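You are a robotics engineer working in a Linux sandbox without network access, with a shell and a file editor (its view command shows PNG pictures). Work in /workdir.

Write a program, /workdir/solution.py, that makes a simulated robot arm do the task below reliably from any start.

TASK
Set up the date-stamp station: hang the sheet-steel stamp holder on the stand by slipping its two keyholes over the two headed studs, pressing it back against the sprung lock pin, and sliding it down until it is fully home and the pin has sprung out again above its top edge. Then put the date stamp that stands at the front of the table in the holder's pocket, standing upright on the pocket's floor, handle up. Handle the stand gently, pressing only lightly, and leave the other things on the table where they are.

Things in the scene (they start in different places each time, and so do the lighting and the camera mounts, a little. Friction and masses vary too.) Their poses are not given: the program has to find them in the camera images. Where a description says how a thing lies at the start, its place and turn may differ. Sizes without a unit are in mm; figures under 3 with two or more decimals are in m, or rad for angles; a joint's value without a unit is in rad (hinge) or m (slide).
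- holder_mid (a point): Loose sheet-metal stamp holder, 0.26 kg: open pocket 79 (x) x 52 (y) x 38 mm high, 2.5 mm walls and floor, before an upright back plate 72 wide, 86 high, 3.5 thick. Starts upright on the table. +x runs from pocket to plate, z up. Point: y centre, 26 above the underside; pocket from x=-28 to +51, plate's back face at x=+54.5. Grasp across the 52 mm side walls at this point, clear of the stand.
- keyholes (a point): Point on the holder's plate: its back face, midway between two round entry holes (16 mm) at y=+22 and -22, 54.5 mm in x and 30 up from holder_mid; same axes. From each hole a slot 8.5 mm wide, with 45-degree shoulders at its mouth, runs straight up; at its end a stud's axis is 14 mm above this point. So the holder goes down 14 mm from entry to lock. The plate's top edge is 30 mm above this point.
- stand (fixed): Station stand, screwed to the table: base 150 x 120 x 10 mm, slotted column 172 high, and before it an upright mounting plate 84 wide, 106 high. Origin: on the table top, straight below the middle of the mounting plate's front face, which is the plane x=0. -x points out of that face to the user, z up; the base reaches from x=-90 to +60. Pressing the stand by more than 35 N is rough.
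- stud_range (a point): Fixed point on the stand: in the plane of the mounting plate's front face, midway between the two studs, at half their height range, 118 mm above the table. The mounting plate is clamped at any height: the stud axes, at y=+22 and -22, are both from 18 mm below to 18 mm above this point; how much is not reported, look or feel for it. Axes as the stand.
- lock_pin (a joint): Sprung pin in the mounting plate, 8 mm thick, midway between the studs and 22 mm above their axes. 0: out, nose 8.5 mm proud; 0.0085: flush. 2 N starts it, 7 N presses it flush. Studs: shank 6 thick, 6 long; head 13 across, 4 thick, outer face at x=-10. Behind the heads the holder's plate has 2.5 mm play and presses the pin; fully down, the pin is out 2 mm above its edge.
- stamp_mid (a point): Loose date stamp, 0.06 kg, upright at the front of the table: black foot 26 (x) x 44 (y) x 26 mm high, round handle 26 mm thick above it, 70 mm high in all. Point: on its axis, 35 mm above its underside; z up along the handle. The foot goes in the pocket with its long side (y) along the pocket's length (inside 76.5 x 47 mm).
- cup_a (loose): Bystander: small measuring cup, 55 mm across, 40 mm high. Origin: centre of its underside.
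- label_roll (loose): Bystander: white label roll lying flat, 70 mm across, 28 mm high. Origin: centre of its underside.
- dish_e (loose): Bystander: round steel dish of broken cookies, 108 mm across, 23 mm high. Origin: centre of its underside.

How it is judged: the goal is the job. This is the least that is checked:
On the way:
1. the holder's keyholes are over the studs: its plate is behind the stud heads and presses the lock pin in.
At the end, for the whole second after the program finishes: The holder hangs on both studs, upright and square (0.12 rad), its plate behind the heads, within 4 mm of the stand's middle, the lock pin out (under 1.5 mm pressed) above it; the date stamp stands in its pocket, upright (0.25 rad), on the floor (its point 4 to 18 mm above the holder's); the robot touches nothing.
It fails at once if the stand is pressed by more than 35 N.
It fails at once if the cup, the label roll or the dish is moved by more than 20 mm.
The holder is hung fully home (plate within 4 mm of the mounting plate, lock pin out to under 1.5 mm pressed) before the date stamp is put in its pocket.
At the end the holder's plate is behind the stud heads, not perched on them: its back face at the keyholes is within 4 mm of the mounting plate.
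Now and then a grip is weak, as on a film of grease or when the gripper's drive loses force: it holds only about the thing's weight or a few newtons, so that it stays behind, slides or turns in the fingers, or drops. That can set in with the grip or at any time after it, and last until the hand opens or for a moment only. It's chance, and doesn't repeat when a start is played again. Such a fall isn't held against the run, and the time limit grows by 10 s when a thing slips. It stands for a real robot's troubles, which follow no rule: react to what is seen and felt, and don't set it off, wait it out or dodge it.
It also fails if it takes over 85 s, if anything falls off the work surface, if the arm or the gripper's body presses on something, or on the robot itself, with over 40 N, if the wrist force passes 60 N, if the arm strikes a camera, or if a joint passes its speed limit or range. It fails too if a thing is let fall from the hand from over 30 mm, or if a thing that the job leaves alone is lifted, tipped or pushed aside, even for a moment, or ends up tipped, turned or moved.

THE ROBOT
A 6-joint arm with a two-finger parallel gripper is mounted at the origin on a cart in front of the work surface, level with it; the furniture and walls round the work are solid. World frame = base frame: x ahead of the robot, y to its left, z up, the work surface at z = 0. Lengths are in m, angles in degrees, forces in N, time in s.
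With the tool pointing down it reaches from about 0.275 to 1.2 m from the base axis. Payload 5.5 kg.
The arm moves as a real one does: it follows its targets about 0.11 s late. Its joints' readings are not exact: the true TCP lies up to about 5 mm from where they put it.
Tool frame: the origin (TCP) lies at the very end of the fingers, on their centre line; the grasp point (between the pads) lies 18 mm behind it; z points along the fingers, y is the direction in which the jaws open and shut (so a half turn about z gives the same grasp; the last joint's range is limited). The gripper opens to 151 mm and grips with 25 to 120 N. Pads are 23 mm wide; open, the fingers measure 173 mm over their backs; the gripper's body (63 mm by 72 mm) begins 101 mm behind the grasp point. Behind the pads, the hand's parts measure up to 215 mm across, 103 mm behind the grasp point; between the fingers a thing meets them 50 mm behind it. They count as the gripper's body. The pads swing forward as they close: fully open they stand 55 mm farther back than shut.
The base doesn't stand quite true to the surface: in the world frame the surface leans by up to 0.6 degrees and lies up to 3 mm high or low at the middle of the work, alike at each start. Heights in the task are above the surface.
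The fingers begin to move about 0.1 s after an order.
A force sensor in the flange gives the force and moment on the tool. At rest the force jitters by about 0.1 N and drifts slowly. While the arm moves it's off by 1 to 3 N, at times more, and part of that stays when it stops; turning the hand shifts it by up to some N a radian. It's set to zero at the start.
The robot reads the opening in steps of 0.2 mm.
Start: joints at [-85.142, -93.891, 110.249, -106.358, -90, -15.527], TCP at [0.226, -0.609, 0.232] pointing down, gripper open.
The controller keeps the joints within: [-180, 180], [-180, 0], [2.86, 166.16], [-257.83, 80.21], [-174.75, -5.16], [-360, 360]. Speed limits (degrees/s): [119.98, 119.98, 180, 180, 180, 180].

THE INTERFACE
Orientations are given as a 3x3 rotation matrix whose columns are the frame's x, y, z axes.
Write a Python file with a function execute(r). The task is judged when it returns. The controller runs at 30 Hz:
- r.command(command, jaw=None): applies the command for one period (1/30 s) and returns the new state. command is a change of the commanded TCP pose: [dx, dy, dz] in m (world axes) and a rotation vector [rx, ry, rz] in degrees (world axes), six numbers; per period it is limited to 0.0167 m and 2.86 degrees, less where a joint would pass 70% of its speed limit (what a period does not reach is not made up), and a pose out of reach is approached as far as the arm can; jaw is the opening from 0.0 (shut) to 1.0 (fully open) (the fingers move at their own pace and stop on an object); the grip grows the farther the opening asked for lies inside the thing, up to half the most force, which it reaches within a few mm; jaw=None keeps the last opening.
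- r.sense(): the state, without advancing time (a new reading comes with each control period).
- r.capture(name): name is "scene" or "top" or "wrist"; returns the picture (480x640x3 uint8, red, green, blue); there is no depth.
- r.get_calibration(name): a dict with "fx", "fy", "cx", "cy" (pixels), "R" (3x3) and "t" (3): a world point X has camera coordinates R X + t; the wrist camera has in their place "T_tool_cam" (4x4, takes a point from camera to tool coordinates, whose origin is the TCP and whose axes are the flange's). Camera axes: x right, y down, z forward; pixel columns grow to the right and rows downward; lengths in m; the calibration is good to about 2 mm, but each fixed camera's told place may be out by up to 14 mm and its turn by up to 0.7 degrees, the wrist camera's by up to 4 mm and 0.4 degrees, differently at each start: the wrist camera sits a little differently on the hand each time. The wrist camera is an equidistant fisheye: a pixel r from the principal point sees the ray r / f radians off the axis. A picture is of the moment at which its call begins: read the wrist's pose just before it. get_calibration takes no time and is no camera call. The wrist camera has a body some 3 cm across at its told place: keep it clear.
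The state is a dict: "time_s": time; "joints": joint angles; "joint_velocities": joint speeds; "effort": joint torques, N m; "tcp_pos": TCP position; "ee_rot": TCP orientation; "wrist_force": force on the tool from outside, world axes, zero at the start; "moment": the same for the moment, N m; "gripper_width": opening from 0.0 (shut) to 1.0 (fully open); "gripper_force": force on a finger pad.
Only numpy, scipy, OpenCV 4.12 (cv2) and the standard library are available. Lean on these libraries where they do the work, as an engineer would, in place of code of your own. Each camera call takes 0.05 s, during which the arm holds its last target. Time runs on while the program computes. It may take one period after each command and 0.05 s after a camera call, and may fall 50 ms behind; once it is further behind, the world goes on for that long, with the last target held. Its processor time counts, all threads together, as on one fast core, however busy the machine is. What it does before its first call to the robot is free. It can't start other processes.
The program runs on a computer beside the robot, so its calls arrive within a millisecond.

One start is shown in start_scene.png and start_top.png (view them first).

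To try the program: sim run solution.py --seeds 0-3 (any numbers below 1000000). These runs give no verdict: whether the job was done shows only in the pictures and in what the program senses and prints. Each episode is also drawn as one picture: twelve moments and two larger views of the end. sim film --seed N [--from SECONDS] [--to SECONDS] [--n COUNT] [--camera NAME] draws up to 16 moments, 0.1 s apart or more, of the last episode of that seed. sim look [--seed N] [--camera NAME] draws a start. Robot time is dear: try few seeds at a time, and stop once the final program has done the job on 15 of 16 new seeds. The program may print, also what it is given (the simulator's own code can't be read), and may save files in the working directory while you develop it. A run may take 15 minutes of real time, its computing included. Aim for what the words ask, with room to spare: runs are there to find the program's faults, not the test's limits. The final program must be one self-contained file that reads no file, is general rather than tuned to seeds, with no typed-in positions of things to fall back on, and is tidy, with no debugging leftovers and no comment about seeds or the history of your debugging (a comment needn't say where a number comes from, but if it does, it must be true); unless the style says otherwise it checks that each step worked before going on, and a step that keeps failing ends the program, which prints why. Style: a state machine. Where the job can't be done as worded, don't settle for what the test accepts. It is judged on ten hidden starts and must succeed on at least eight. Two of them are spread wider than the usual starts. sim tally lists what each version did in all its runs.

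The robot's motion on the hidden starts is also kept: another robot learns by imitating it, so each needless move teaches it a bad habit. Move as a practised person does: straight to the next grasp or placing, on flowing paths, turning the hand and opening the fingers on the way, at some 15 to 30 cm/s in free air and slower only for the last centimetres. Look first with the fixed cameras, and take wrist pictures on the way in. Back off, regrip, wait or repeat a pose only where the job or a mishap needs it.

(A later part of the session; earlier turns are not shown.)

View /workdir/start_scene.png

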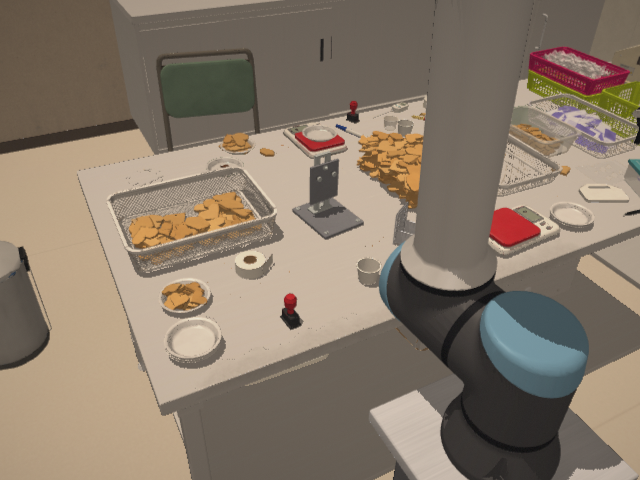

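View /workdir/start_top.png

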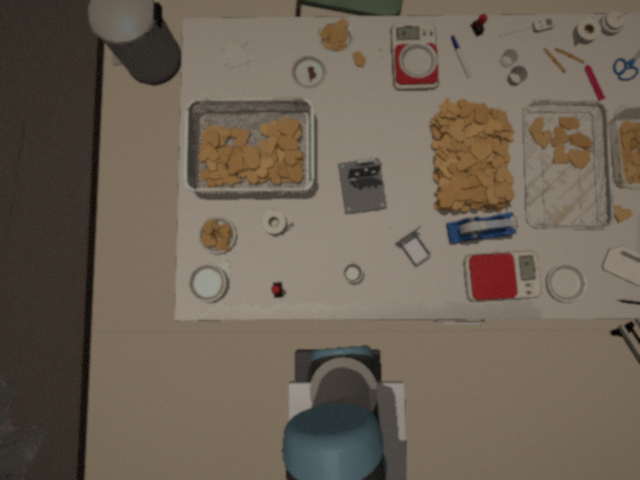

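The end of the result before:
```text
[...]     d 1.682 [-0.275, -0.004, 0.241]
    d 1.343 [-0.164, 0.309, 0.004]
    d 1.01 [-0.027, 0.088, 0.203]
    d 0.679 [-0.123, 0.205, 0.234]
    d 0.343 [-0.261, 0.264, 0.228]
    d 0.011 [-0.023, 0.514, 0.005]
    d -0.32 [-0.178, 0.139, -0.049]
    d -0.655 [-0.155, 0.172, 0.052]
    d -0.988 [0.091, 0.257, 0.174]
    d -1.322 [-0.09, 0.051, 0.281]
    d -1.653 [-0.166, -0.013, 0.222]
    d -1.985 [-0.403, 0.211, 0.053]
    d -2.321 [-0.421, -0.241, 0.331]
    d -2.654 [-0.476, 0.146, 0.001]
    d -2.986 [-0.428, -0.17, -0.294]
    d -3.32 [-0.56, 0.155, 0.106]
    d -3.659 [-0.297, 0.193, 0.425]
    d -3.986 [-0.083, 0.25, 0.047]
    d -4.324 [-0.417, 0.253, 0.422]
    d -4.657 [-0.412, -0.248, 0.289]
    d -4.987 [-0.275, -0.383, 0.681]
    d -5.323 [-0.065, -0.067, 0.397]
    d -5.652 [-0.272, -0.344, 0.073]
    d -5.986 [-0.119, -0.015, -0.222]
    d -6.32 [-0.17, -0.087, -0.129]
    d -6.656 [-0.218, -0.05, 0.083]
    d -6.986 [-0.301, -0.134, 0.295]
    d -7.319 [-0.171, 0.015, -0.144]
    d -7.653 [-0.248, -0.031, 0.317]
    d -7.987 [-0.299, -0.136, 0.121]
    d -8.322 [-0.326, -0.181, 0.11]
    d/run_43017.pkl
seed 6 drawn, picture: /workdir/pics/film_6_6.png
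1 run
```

```bash
cd /workdir; cat > sheet.py <<'E'
import cv2,pickle,sys,numpy as np
D=pickle.load(open('d/run_%s.pkl'%sys.argv[1],'rb'))
L=[]
for n,s,im in D['fr']:
    if n!='wrist': continue
    full=len(sys.argv)>2
    im=cv2.resize(im[...,::-1],(480,360),interpolation=cv2.INTER_AREA) if full else cv2.resize(im[20:380,150:510,::-1],(480,480),interpolation=cv2.INTER_CUBIC)
    cv2.putText(im,'%d %.1f'%(len(L),s['time_s']),(5,20),0,.7,(0,255,255),2);L.append(im)
while len(L)%4:L.append(L[0]*0)
cv2.imwrite('a.png',np.vstack([np.hstack(L[i:i+4]) for i in range(0,len(L),4)]))
E
python3 sheet.py 43017
```

View /workdir/a.png

View /workdir/pics/film_6_6.png

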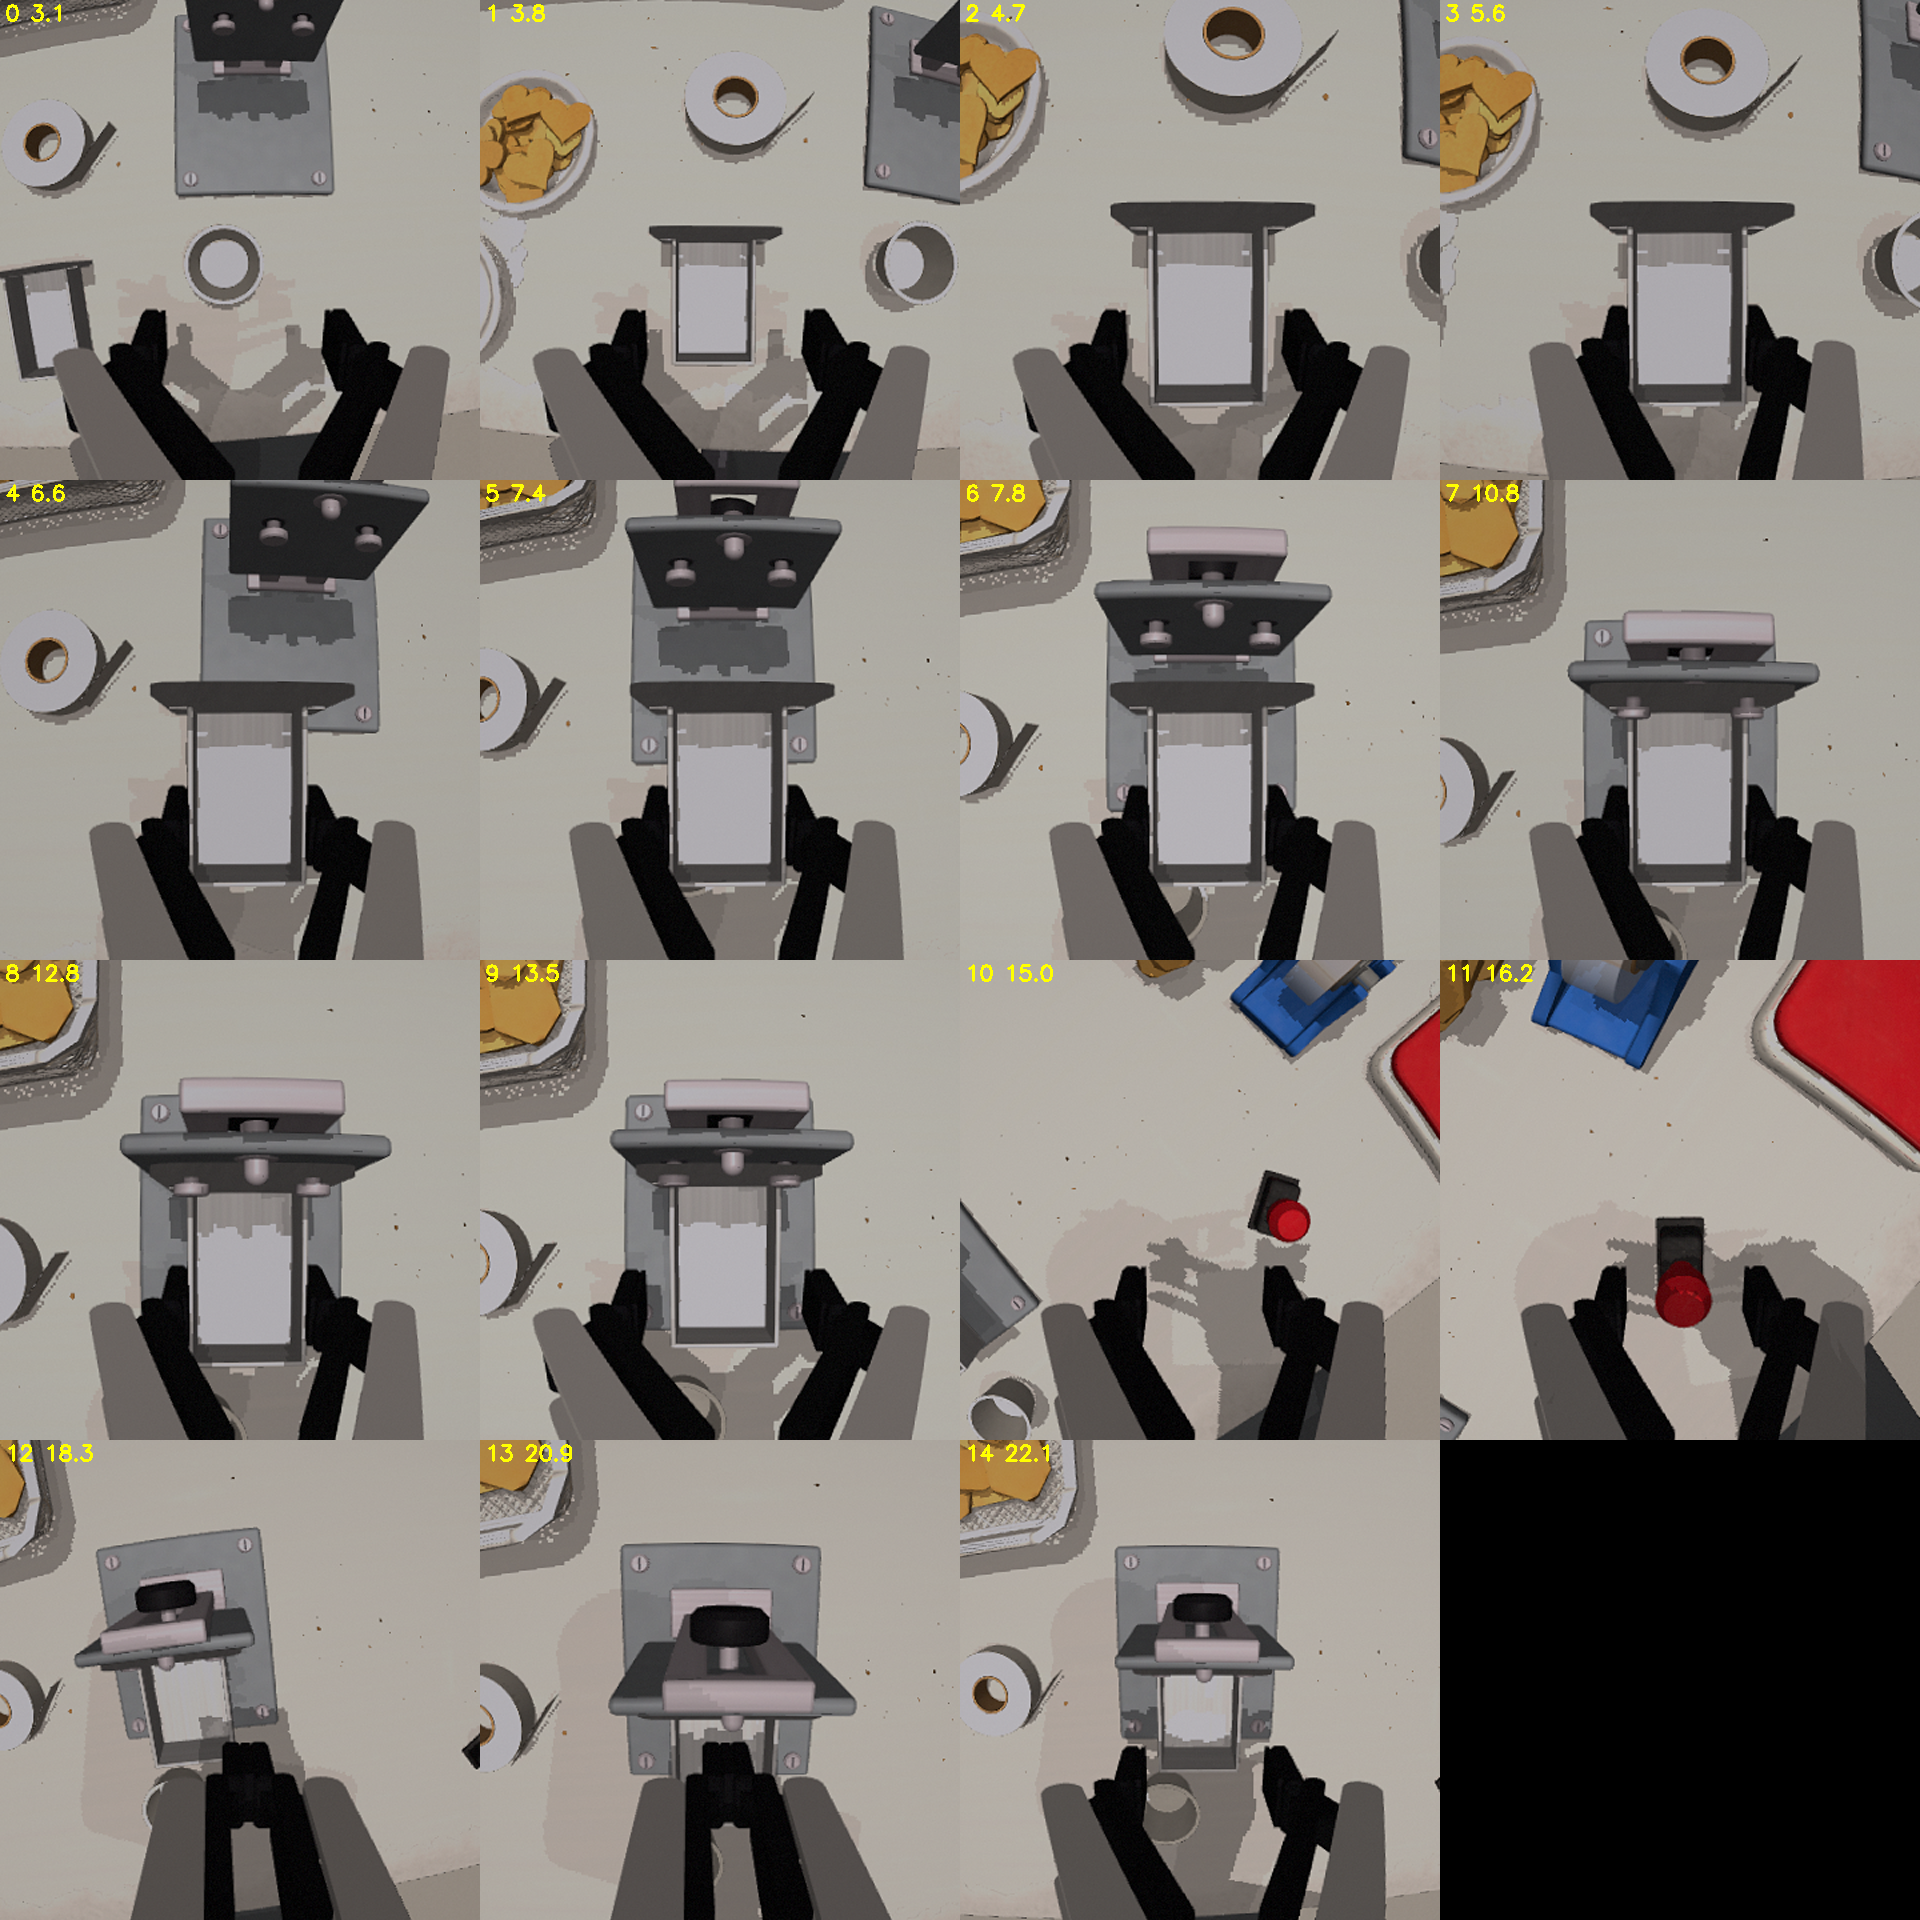

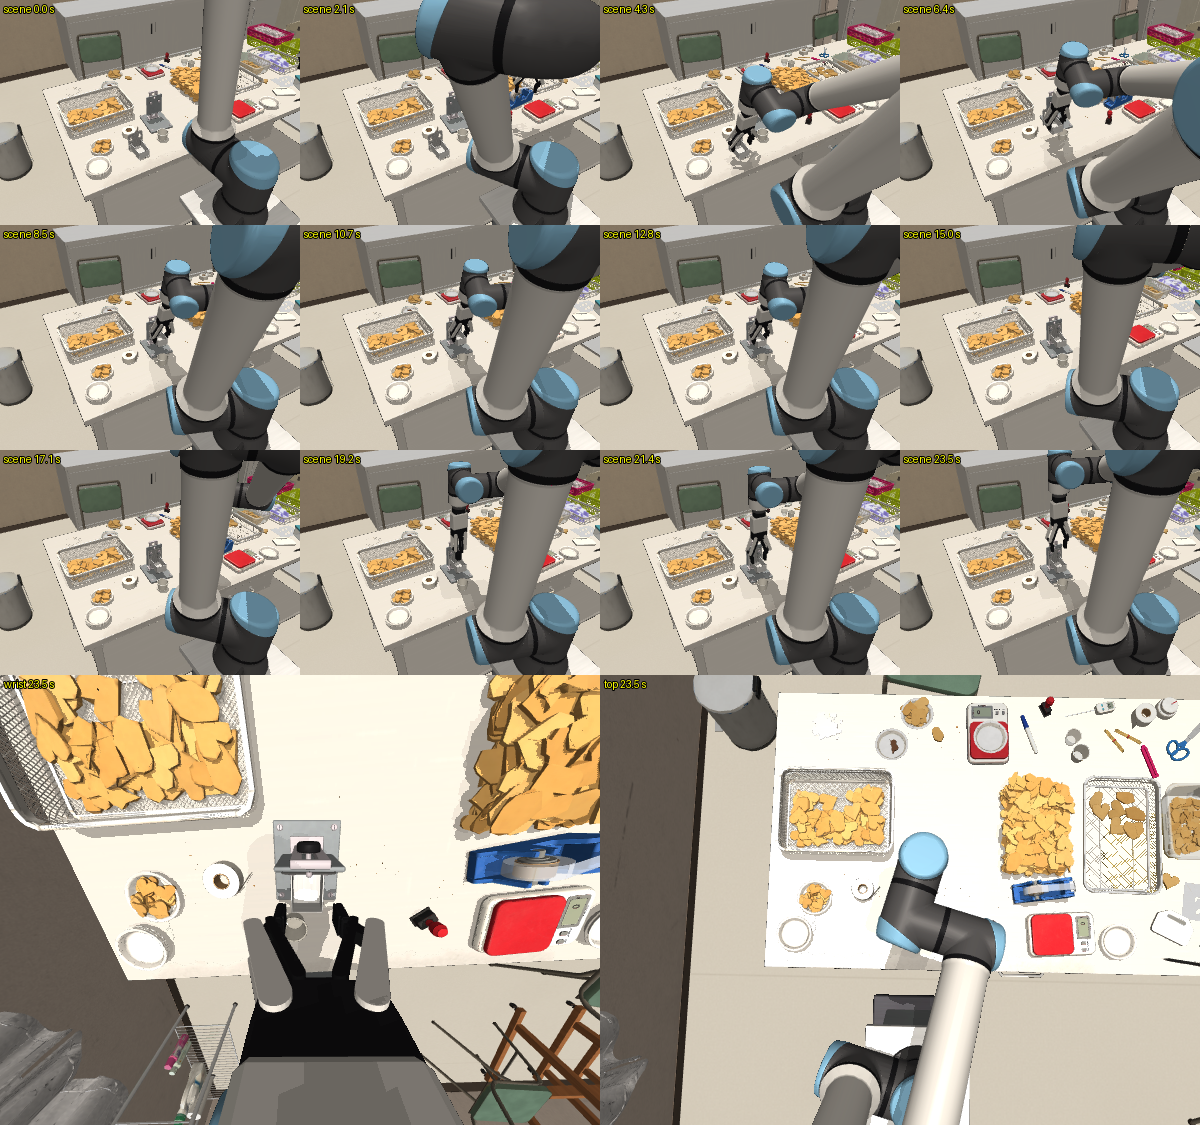

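```bash
cd /workdir; cat > tr.py <<'E'
import pickle,sys,numpy as np
np.set_printoptions(suppress=True,linewidth=160)
D=pickle.load(open('d/run_%s.pkl'%sys.argv[1],'rb'))
k=int(sys.argv[4]) if len(sys.argv)>4 else 1
for c,j,s in D['log'][::k]:
    if float(sys.argv[2])<s['time_s']<float(sys.argv[3]): print('%.2f'%s['time_s'],(s['tcp_pos']*1e3).round(1),'w %.1f g %.1f'%(s['gripper_width']*151,s['gripper_force']),s['wrist_force'].round(1),s['moment'].round(2))
E
python3 tr.py 43017 16.2 17.7; python3 tr.py 43017 4.7 8.5 2; sim film --seed 6 --from 16.2 --to 17.7 --n 12 --camera wrist
```

```text
16.27 [ 456.8 -224.1   43. ] w 56.0 g 0.0 [-1.3  0.2  0. ] [ 0.    0.06 -0.01]
16.31 [ 456.9 -224.2   42.9] w 56.0 g 0.0 [-1.5  0.3  0.3] [-0.01  0.05 -0.  ]
16.34 [ 456.9 -224.2   42.9] w 56.0 g 0.0 [-1.4  0.1  0.3] [0.01 0.04 0.01]
16.38 [ 456.9 -224.2   42.9] w 52.2 g 0.0 [-1.5  0.3  0.3] [ 0.    0.04 -0.01]
16.41 [ 456.9 -224.2   42.9] w 46.9 g 0.0 [-1.5  0.3  0.2] [-0.    0.03 -0.01]
16.44 [ 456.9 -224.2   42.9] w 41.6 g 0.0 [-1.5  0.3  0.3] [-0.01  0.04 -0.01]
16.48 [ 456.9 -224.2   42.9] w 36.3 g 0.0 [-1.5  0.3  0.4] [ 0.01  0.05 -0.01]
16.51 [ 456.9 -224.2   42.9] w 31.0 g 0.0 [-1.4  0.2  0.3] [ 0.01  0.04 -0.01]
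16.54 [ 457.  -224.2   42.9] w 25.7 g 2.5 [-0.3  1.2  1.5] [ 0.12 -0.   -0.02]
16.57 [ 457.3 -224.6   43.3] w 23.0 g 59.9 [ 0.4 -0.5  5.2] [-0.17 -0.2  -0.02]
16.61 [ 457.3 -224.6   43.4] w 23.0 g 59.9 [-1.6  0.7  6.2] [ 0.13  0.19 -0.01]
16.64 [ 457.3 -224.6   43.4] w 23.0 g 59.9 [-1.6  0.8  6.1] [ 0.11  0.17 -0.  ]
16.68 [ 457.3 -224.6   43.4] w 23.0 g 59.9 [-1.6  0.9  6.1] [ 0.1   0.16 -0.02]
16.71 [ 457.3 -224.6   43.4] w 23.0 g 59.9 [-1.4  0.5  6.1] [ 0.09  0.15 -0.01]
16.74 [ 457.3 -224.6   43.4] w 23.0 g 60.6 [-0.6  0.2  4.3] [-0.1  -0.23 -0.01]
16.77 [ 457.3 -224.6   43.4] w 23.0 g 60.4 [-0.8 -0.1  2.6] [-0.16 -0.15 -0.01]
16.81 [ 457.1 -224.4   43.4] w 24.3 g 31.3 [-1.4  0.4 -1.2] [-0.01  0.02 -0.01]
16.84 [ 456.9 -224.2   43.6] w 25.4 g 10.0 [-1.4  0.4 -1.5] [ 0.02  0.03 -0.01]
16.88 [ 456.8 -224.1   44.4] w 25.7 g 3.8 [-1.2  1.1 -1.1] [ 0.02  0.03 -0.01]
16.91 [ 456.7 -224.1   45.7] w 25.9 g 2.7 [-1.   0.8 -1. ] [ 0.   -0.   -0.01]
16.94 [ 456.7 -224.    47.8] w 25.9 g 2.6 [-1.2  0.3 -1. ] [ 0.02 -0.01 -0.02]
16.98 [ 456.7 -224.    50.7] w 25.9 g 2.4 [-1.8 -0.1 -1.5] [ 0.03  0.   -0.02]
17.01 [ 456.7 -224.    54.5] w 25.9 g 2.1 [-1.9 -0.9 -2.2] [-0.01  0.01  0.  ]
17.04 [ 456.7 -224.    59.1] w 25.9 g 1.8 [-2.  -0.8 -2.4] [ 0.02  0.01 -0.  ]
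17.07 [ 456.7 -224.    64.7] w 25.9 g 1.4 [-2.1  0.3 -0.7] [ 0.03 -0.02 -0.01]
17.11 [ 456.8 -224.1   71. ] w 25.7 g 1.1 [-1.5  0.7 -0.2] [ 0.02 -0.02 -0.02]
17.14 [ 456.9 -224.1   77.9] w 21.2 g 0.0 [-1.3  0.7 -0.8] [-0.01  0.02 -0.02]
17.18 [ 457.  -224.1   85.4] w 12.6 g 0.0 [-1.7 -0.2 -0.9] [-0.05  0.03  0.  ]
17.21 [ 457.3 -224.    93.2] w 4.0 g 0.0 [-2.7 -0.2 -0.4] [-0.07  0.05 -0.02]
17.24 [ 457.6 -223.6  101.1] w 0.4 g 0.0 [-1.4 -0.1  0.1] [-0.09  0.06 -0.02]
17.27 [ 458.  -222.8  109. ] w 0.0 g 0.0 [-2.1  0.2  0.5] [-0.12  0.07 -0.01]
17.31 [ 458.7 -221.6  116.5] w 0.0 g 0.0 [-2.   0.   0.7] [-0.14  0.09 -0.01]
17.34 [ 459.6 -219.9  123.5] w 0.0 g 0.0 [-3.1  0.   0.2] [-0.15  0.09 -0.02]
17.38 [ 460.7 -217.5  130. ] w 0.0 g 0.0 [-2.7  0.3  0.9] [-0.17  0.1  -0.02]
17.41 [ 462.1 -214.5  135.6] w 0.0 g 0.0 [-1.9  0.7  0.3] [-0.18  0.11 -0.01]
17.44 [ 463.7 -210.7  140.4] w 0.0 g 0.0 [-2.5 -0.7  0.5] [-0.2   0.15  0.01]
17.48 [ 465.7 -206.2  144.3] w 0.0 g 0.0 [-1.7 -0.4  0.1] [-0.19  0.11 -0.01]
17.51 [ 467.9 -201.1  147.3] w 0.0 g 0.0 [-1.  -0.   1.2] [-0.18  0.13 -0.  ]
17.54 [ 470.4 -195.2  149.5] w 0.0 g 0.0 [-1.8 -1.3  0.5] [-0.18  0.13 -0.01]
17.57 [ 473.1 -188.8  150.9] w 0.0 g 0.0 [-1.  -1.4  0. ] [-0.16  0.11 -0.  ]
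17.61 [ 476.  -181.8  151.8] w 0.0 g 0.0 [-2.3 -1.2  0.1] [-0.14  0.11 -0.02]
17.64 [ 479.1 -174.3  152.2] w 0.0 g 0.0 [-3.3 -0.3 -0.2] [-0.11  0.08 -0.02]
17.68 [ 482.4 -166.5  152.4] w 0.0 g 0.0 [-4.2 -0.2 -1.7] [-0.07  0.1  -0.02]
4.79 [427.7 184.2  11.6] w 72.6 g 0.0 [-5.3 -1.5 -0.9] [-0.06  1.13 -0.14]
4.86 [427.8 184.2  11.6] w 62.4 g 0.0 [-5.4 -1.5 -1. ] [-0.07  1.13 -0.16]
4.92 [427.8 184.2  11.6] w 51.8 g 8.7 [-8.3 -6.8  6.4] [-0.51  0.74 -0.29]
4.99 [428.3 184.2  12. ] w 50.5 g 64.4 [-4.9 -1.4  2.3] [-0.12  0.65 -0.14]
5.06 [428.3 184.2  12. ] w 50.5 g 64.3 [-4.9 -1.4  2.7] [-0.11  0.6  -0.14]
5.12 [428.3 184.2  12. ] w 50.5 g 64.3 [-4.9 -1.5  2.6] [-0.08  0.59 -0.14]
5.19 [428.3 184.2  12. ] w 50.5 g 64.4 [-4.7 -1.2  2.2] [-0.08  0.52 -0.13]
5.26 [428.1 184.2  12.1] w 50.2 g 63.9 [-5.  -1.4 -2.4] [-0.1   1.21 -0.15]
5.33 [427.5 184.2  12.9] w 50.2 g 63.8 [-5.6 -1.5 -4.7] [-0.08  1.55 -0.15]
5.39 [427.2 184.2  16.4] w 50.2 g 63.8 [-5.1 -1.5 -5.1] [-0.06  1.53 -0.14]
5.46 [427.2 184.2  23.1] w 50.2 g 63.8 [-5.  -1.6 -4.6] [-0.08  1.53 -0.15]
5.53 [427.3 184.2  33. ] w 50.2 g 63.8 [-5.  -1.1 -3.5] [-0.07  1.52 -0.14]
5.59 [427.6 184.2  45.4] w 50.2 g 63.8 [-4.8 -1.3 -3.1] [-0.06  1.46 -0.15]
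5.71 [428.5 184.2  64.3] w 50.2 g 63.8 [-5.  -1.1 -3.9] [-0.07  1.41 -0.13]
5.78 [428.  184.1  72.5] w 50.2 g 63.8 [-6.4 -1.7 -3.5] [-0.02  1.55 -0.14]
5.84 [428.5 183.3  81.5] w 50.2 g 63.8 [-5.9 -0.8 -2.5] [ 0.04  1.41 -0.11]
5.91 [429.5 181.1  88.3] w 50.2 g 63.8 [-5.8 -0.3 -1.9] [ 0.11  1.4  -0.09]
5.97 [431.2 176.8  92. ] w 50.2 g 63.8 [-5.7  0.7 -2. ] [ 0.16  1.45 -0.07]
6.04 [433.8 169.9  93.3] w 50.2 g 63.8 [-5.6 -0.  -2.8] [ 0.17  1.5  -0.07]
6.11 [437.3 160.2  93.3] w 50.2 g 63.8 [-7.1  0.1 -2.8] [ 0.18  1.54 -0.07]
6.17 [442.  147.9  93.1] w 50.2 g 63.8 [-6.1 -0.3 -3.6] [ 0.15  1.53 -0.08]
6.24 [447.5 133.4  92.8] w 50.2 g 63.8 [-5.5  0.3 -1.6] [ 0.09  1.5  -0.11]
6.31 [453.5 117.6  92.6] w 50.2 g 63.8 [-5.6 -0.8 -3.1] [ 0.04  1.47 -0.12]
6.38 [459.8 101.   92.3] w 50.2 g 63.8 [-5.6 -0.5 -3. ] [ 0.01  1.46 -0.14]
6.44 [466.   84.7  92.1] w 50.2 g 63.8 [-5.1 -0.5 -3.2] [-0.05  1.42 -0.16]
6.51 [471.8  69.3  91.8] w 50.2 g 63.8 [-5.  -0.6 -4.1] [-0.09  1.42 -0.18]
6.58 [477.   55.6  91.6] w 50.2 g 63.8 [-4.4 -2.6 -3.6] [-0.15  1.38 -0.19]
6.69 [482.6  40.3  91.4] w 50.2 g 63.7 [-4.8 -0.7 -3.1] [ 0.09  1.46 -0.11]
6.76 [484.7  34.8  91.2] w 50.2 g 63.7 [-4.5 -1.  -4. ] [ 0.03  1.44 -0.14]
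6.83 [486.5  30.   91.1] w 50.2 g 63.7 [-4.3 -1.8 -2.8] [-0.09  1.4  -0.17]
6.89 [487.7  26.9  91.1] w 50.2 g 63.7 [-4.7 -2.  -3. ] [-0.08  1.41 -0.17]
6.96 [488.2  25.5  91.1] w 50.2 g 63.7 [-4.6 -1.1 -2.9] [-0.02  1.42 -0.15]
7.03 [488.4  25.1  91. ] w 50.2 g 63.7 [-5.2 -0.9 -3.2] [ 0.05  1.47 -0.14]
7.09 [488.7  25.   90.9] w 50.2 g 63.7 [-5.5 -0.7 -3. ] [ 0.08  1.51 -0.15]
7.16 [489.4  24.8  90.7] w 50.2 g 63.7 [-5.3 -1.  -3. ] [ 0.07  1.53 -0.13]
7.22 [490.9  24.7  90.3] w 50.2 g 63.7 [-5.5 -0.8 -3.2] [ 0.07  1.54 -0.14]
7.29 [493.3  24.4  89.6] w 50.2 g 63.7 [-5.4 -0.8 -2.5] [ 0.08  1.55 -0.13]
7.36 [496.6  23.9  88.5] w 50.2 g 63.7 [-5.7 -0.9 -2.1] [ 0.06  1.54 -0.12]
7.47 [502.4  23.1  86.7] w 50.2 g 63.7 [-5.5 -1.3 -3.1] [ 0.07  1.57 -0.13]
7.54 [506.1  22.7  85.5] w 50.2 g 63.7 [-5.5 -1.2 -3.5] [ 0.08  1.56 -0.1 ]
7.61 [511.2  22.   84. ] w 50.2 g 63.7 [-5.7 -1.4 -3.1] [ 0.06  1.5  -0.14]
7.67 [516.7  21.2  82.4] w 50.2 g 63.7 [-4.6 -0.8 -3.4] [ 0.07  1.46 -0.13]
7.74 [522.1  20.5  80.7] w 50.2 g 63.7 [-4.5 -1.  -3.1] [ 0.06  1.4  -0.13]
7.81 [527.   19.9  79.1] w 50.2 g 63.7 [-4.8 -0.9 -3.1] [ 0.06  1.39 -0.12]
7.92 [532.8  19.1  77.3] w 50.2 g 63.7 [-4.9 -1.3 -3. ] [ 0.07  1.47 -0.12]
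7.99 [535.   18.8  76.6] w 50.2 g 63.7 [-5.3 -1.  -3.5] [ 0.06  1.44 -0.14]
8.06 [537.3  18.6  75.9] w 50.2 g 63.7 [-5.2 -1.3 -3.6] [ 0.06  1.45 -0.14]
8.12 [539.8  18.3  75.4] w 50.2 g 63.7 [-5.4 -1.4 -3.1] [ 0.04  1.43 -0.13]
8.19 [542.   18.1  75. ] w 50.2 g 63.7 [-4.7 -1.1 -2.9] [ 0.05  1.32 -0.13]
8.26 [543.2  18.   74.9] w 50.2 g 63.7 [-4.5 -1.  -3.7] [ 0.08  1.38 -0.12]
8.32 [543.8  18.   74.8] w 50.2 g 63.7 [-5.1 -1.  -3.1] [ 0.08  1.43 -0.14]
8.39 [544.2  18.   74.8] w 50.2 g 63.7 [-5.2 -0.9 -3.3] [ 0.07  1.43 -0.13]
8.46 [544.6  18.   74.8] w 50.2 g 63.7 [-5.3 -1.  -3. ] [ 0.07  1.43 -0.12]
picture: /workdir/pics/part_0_6.png
```

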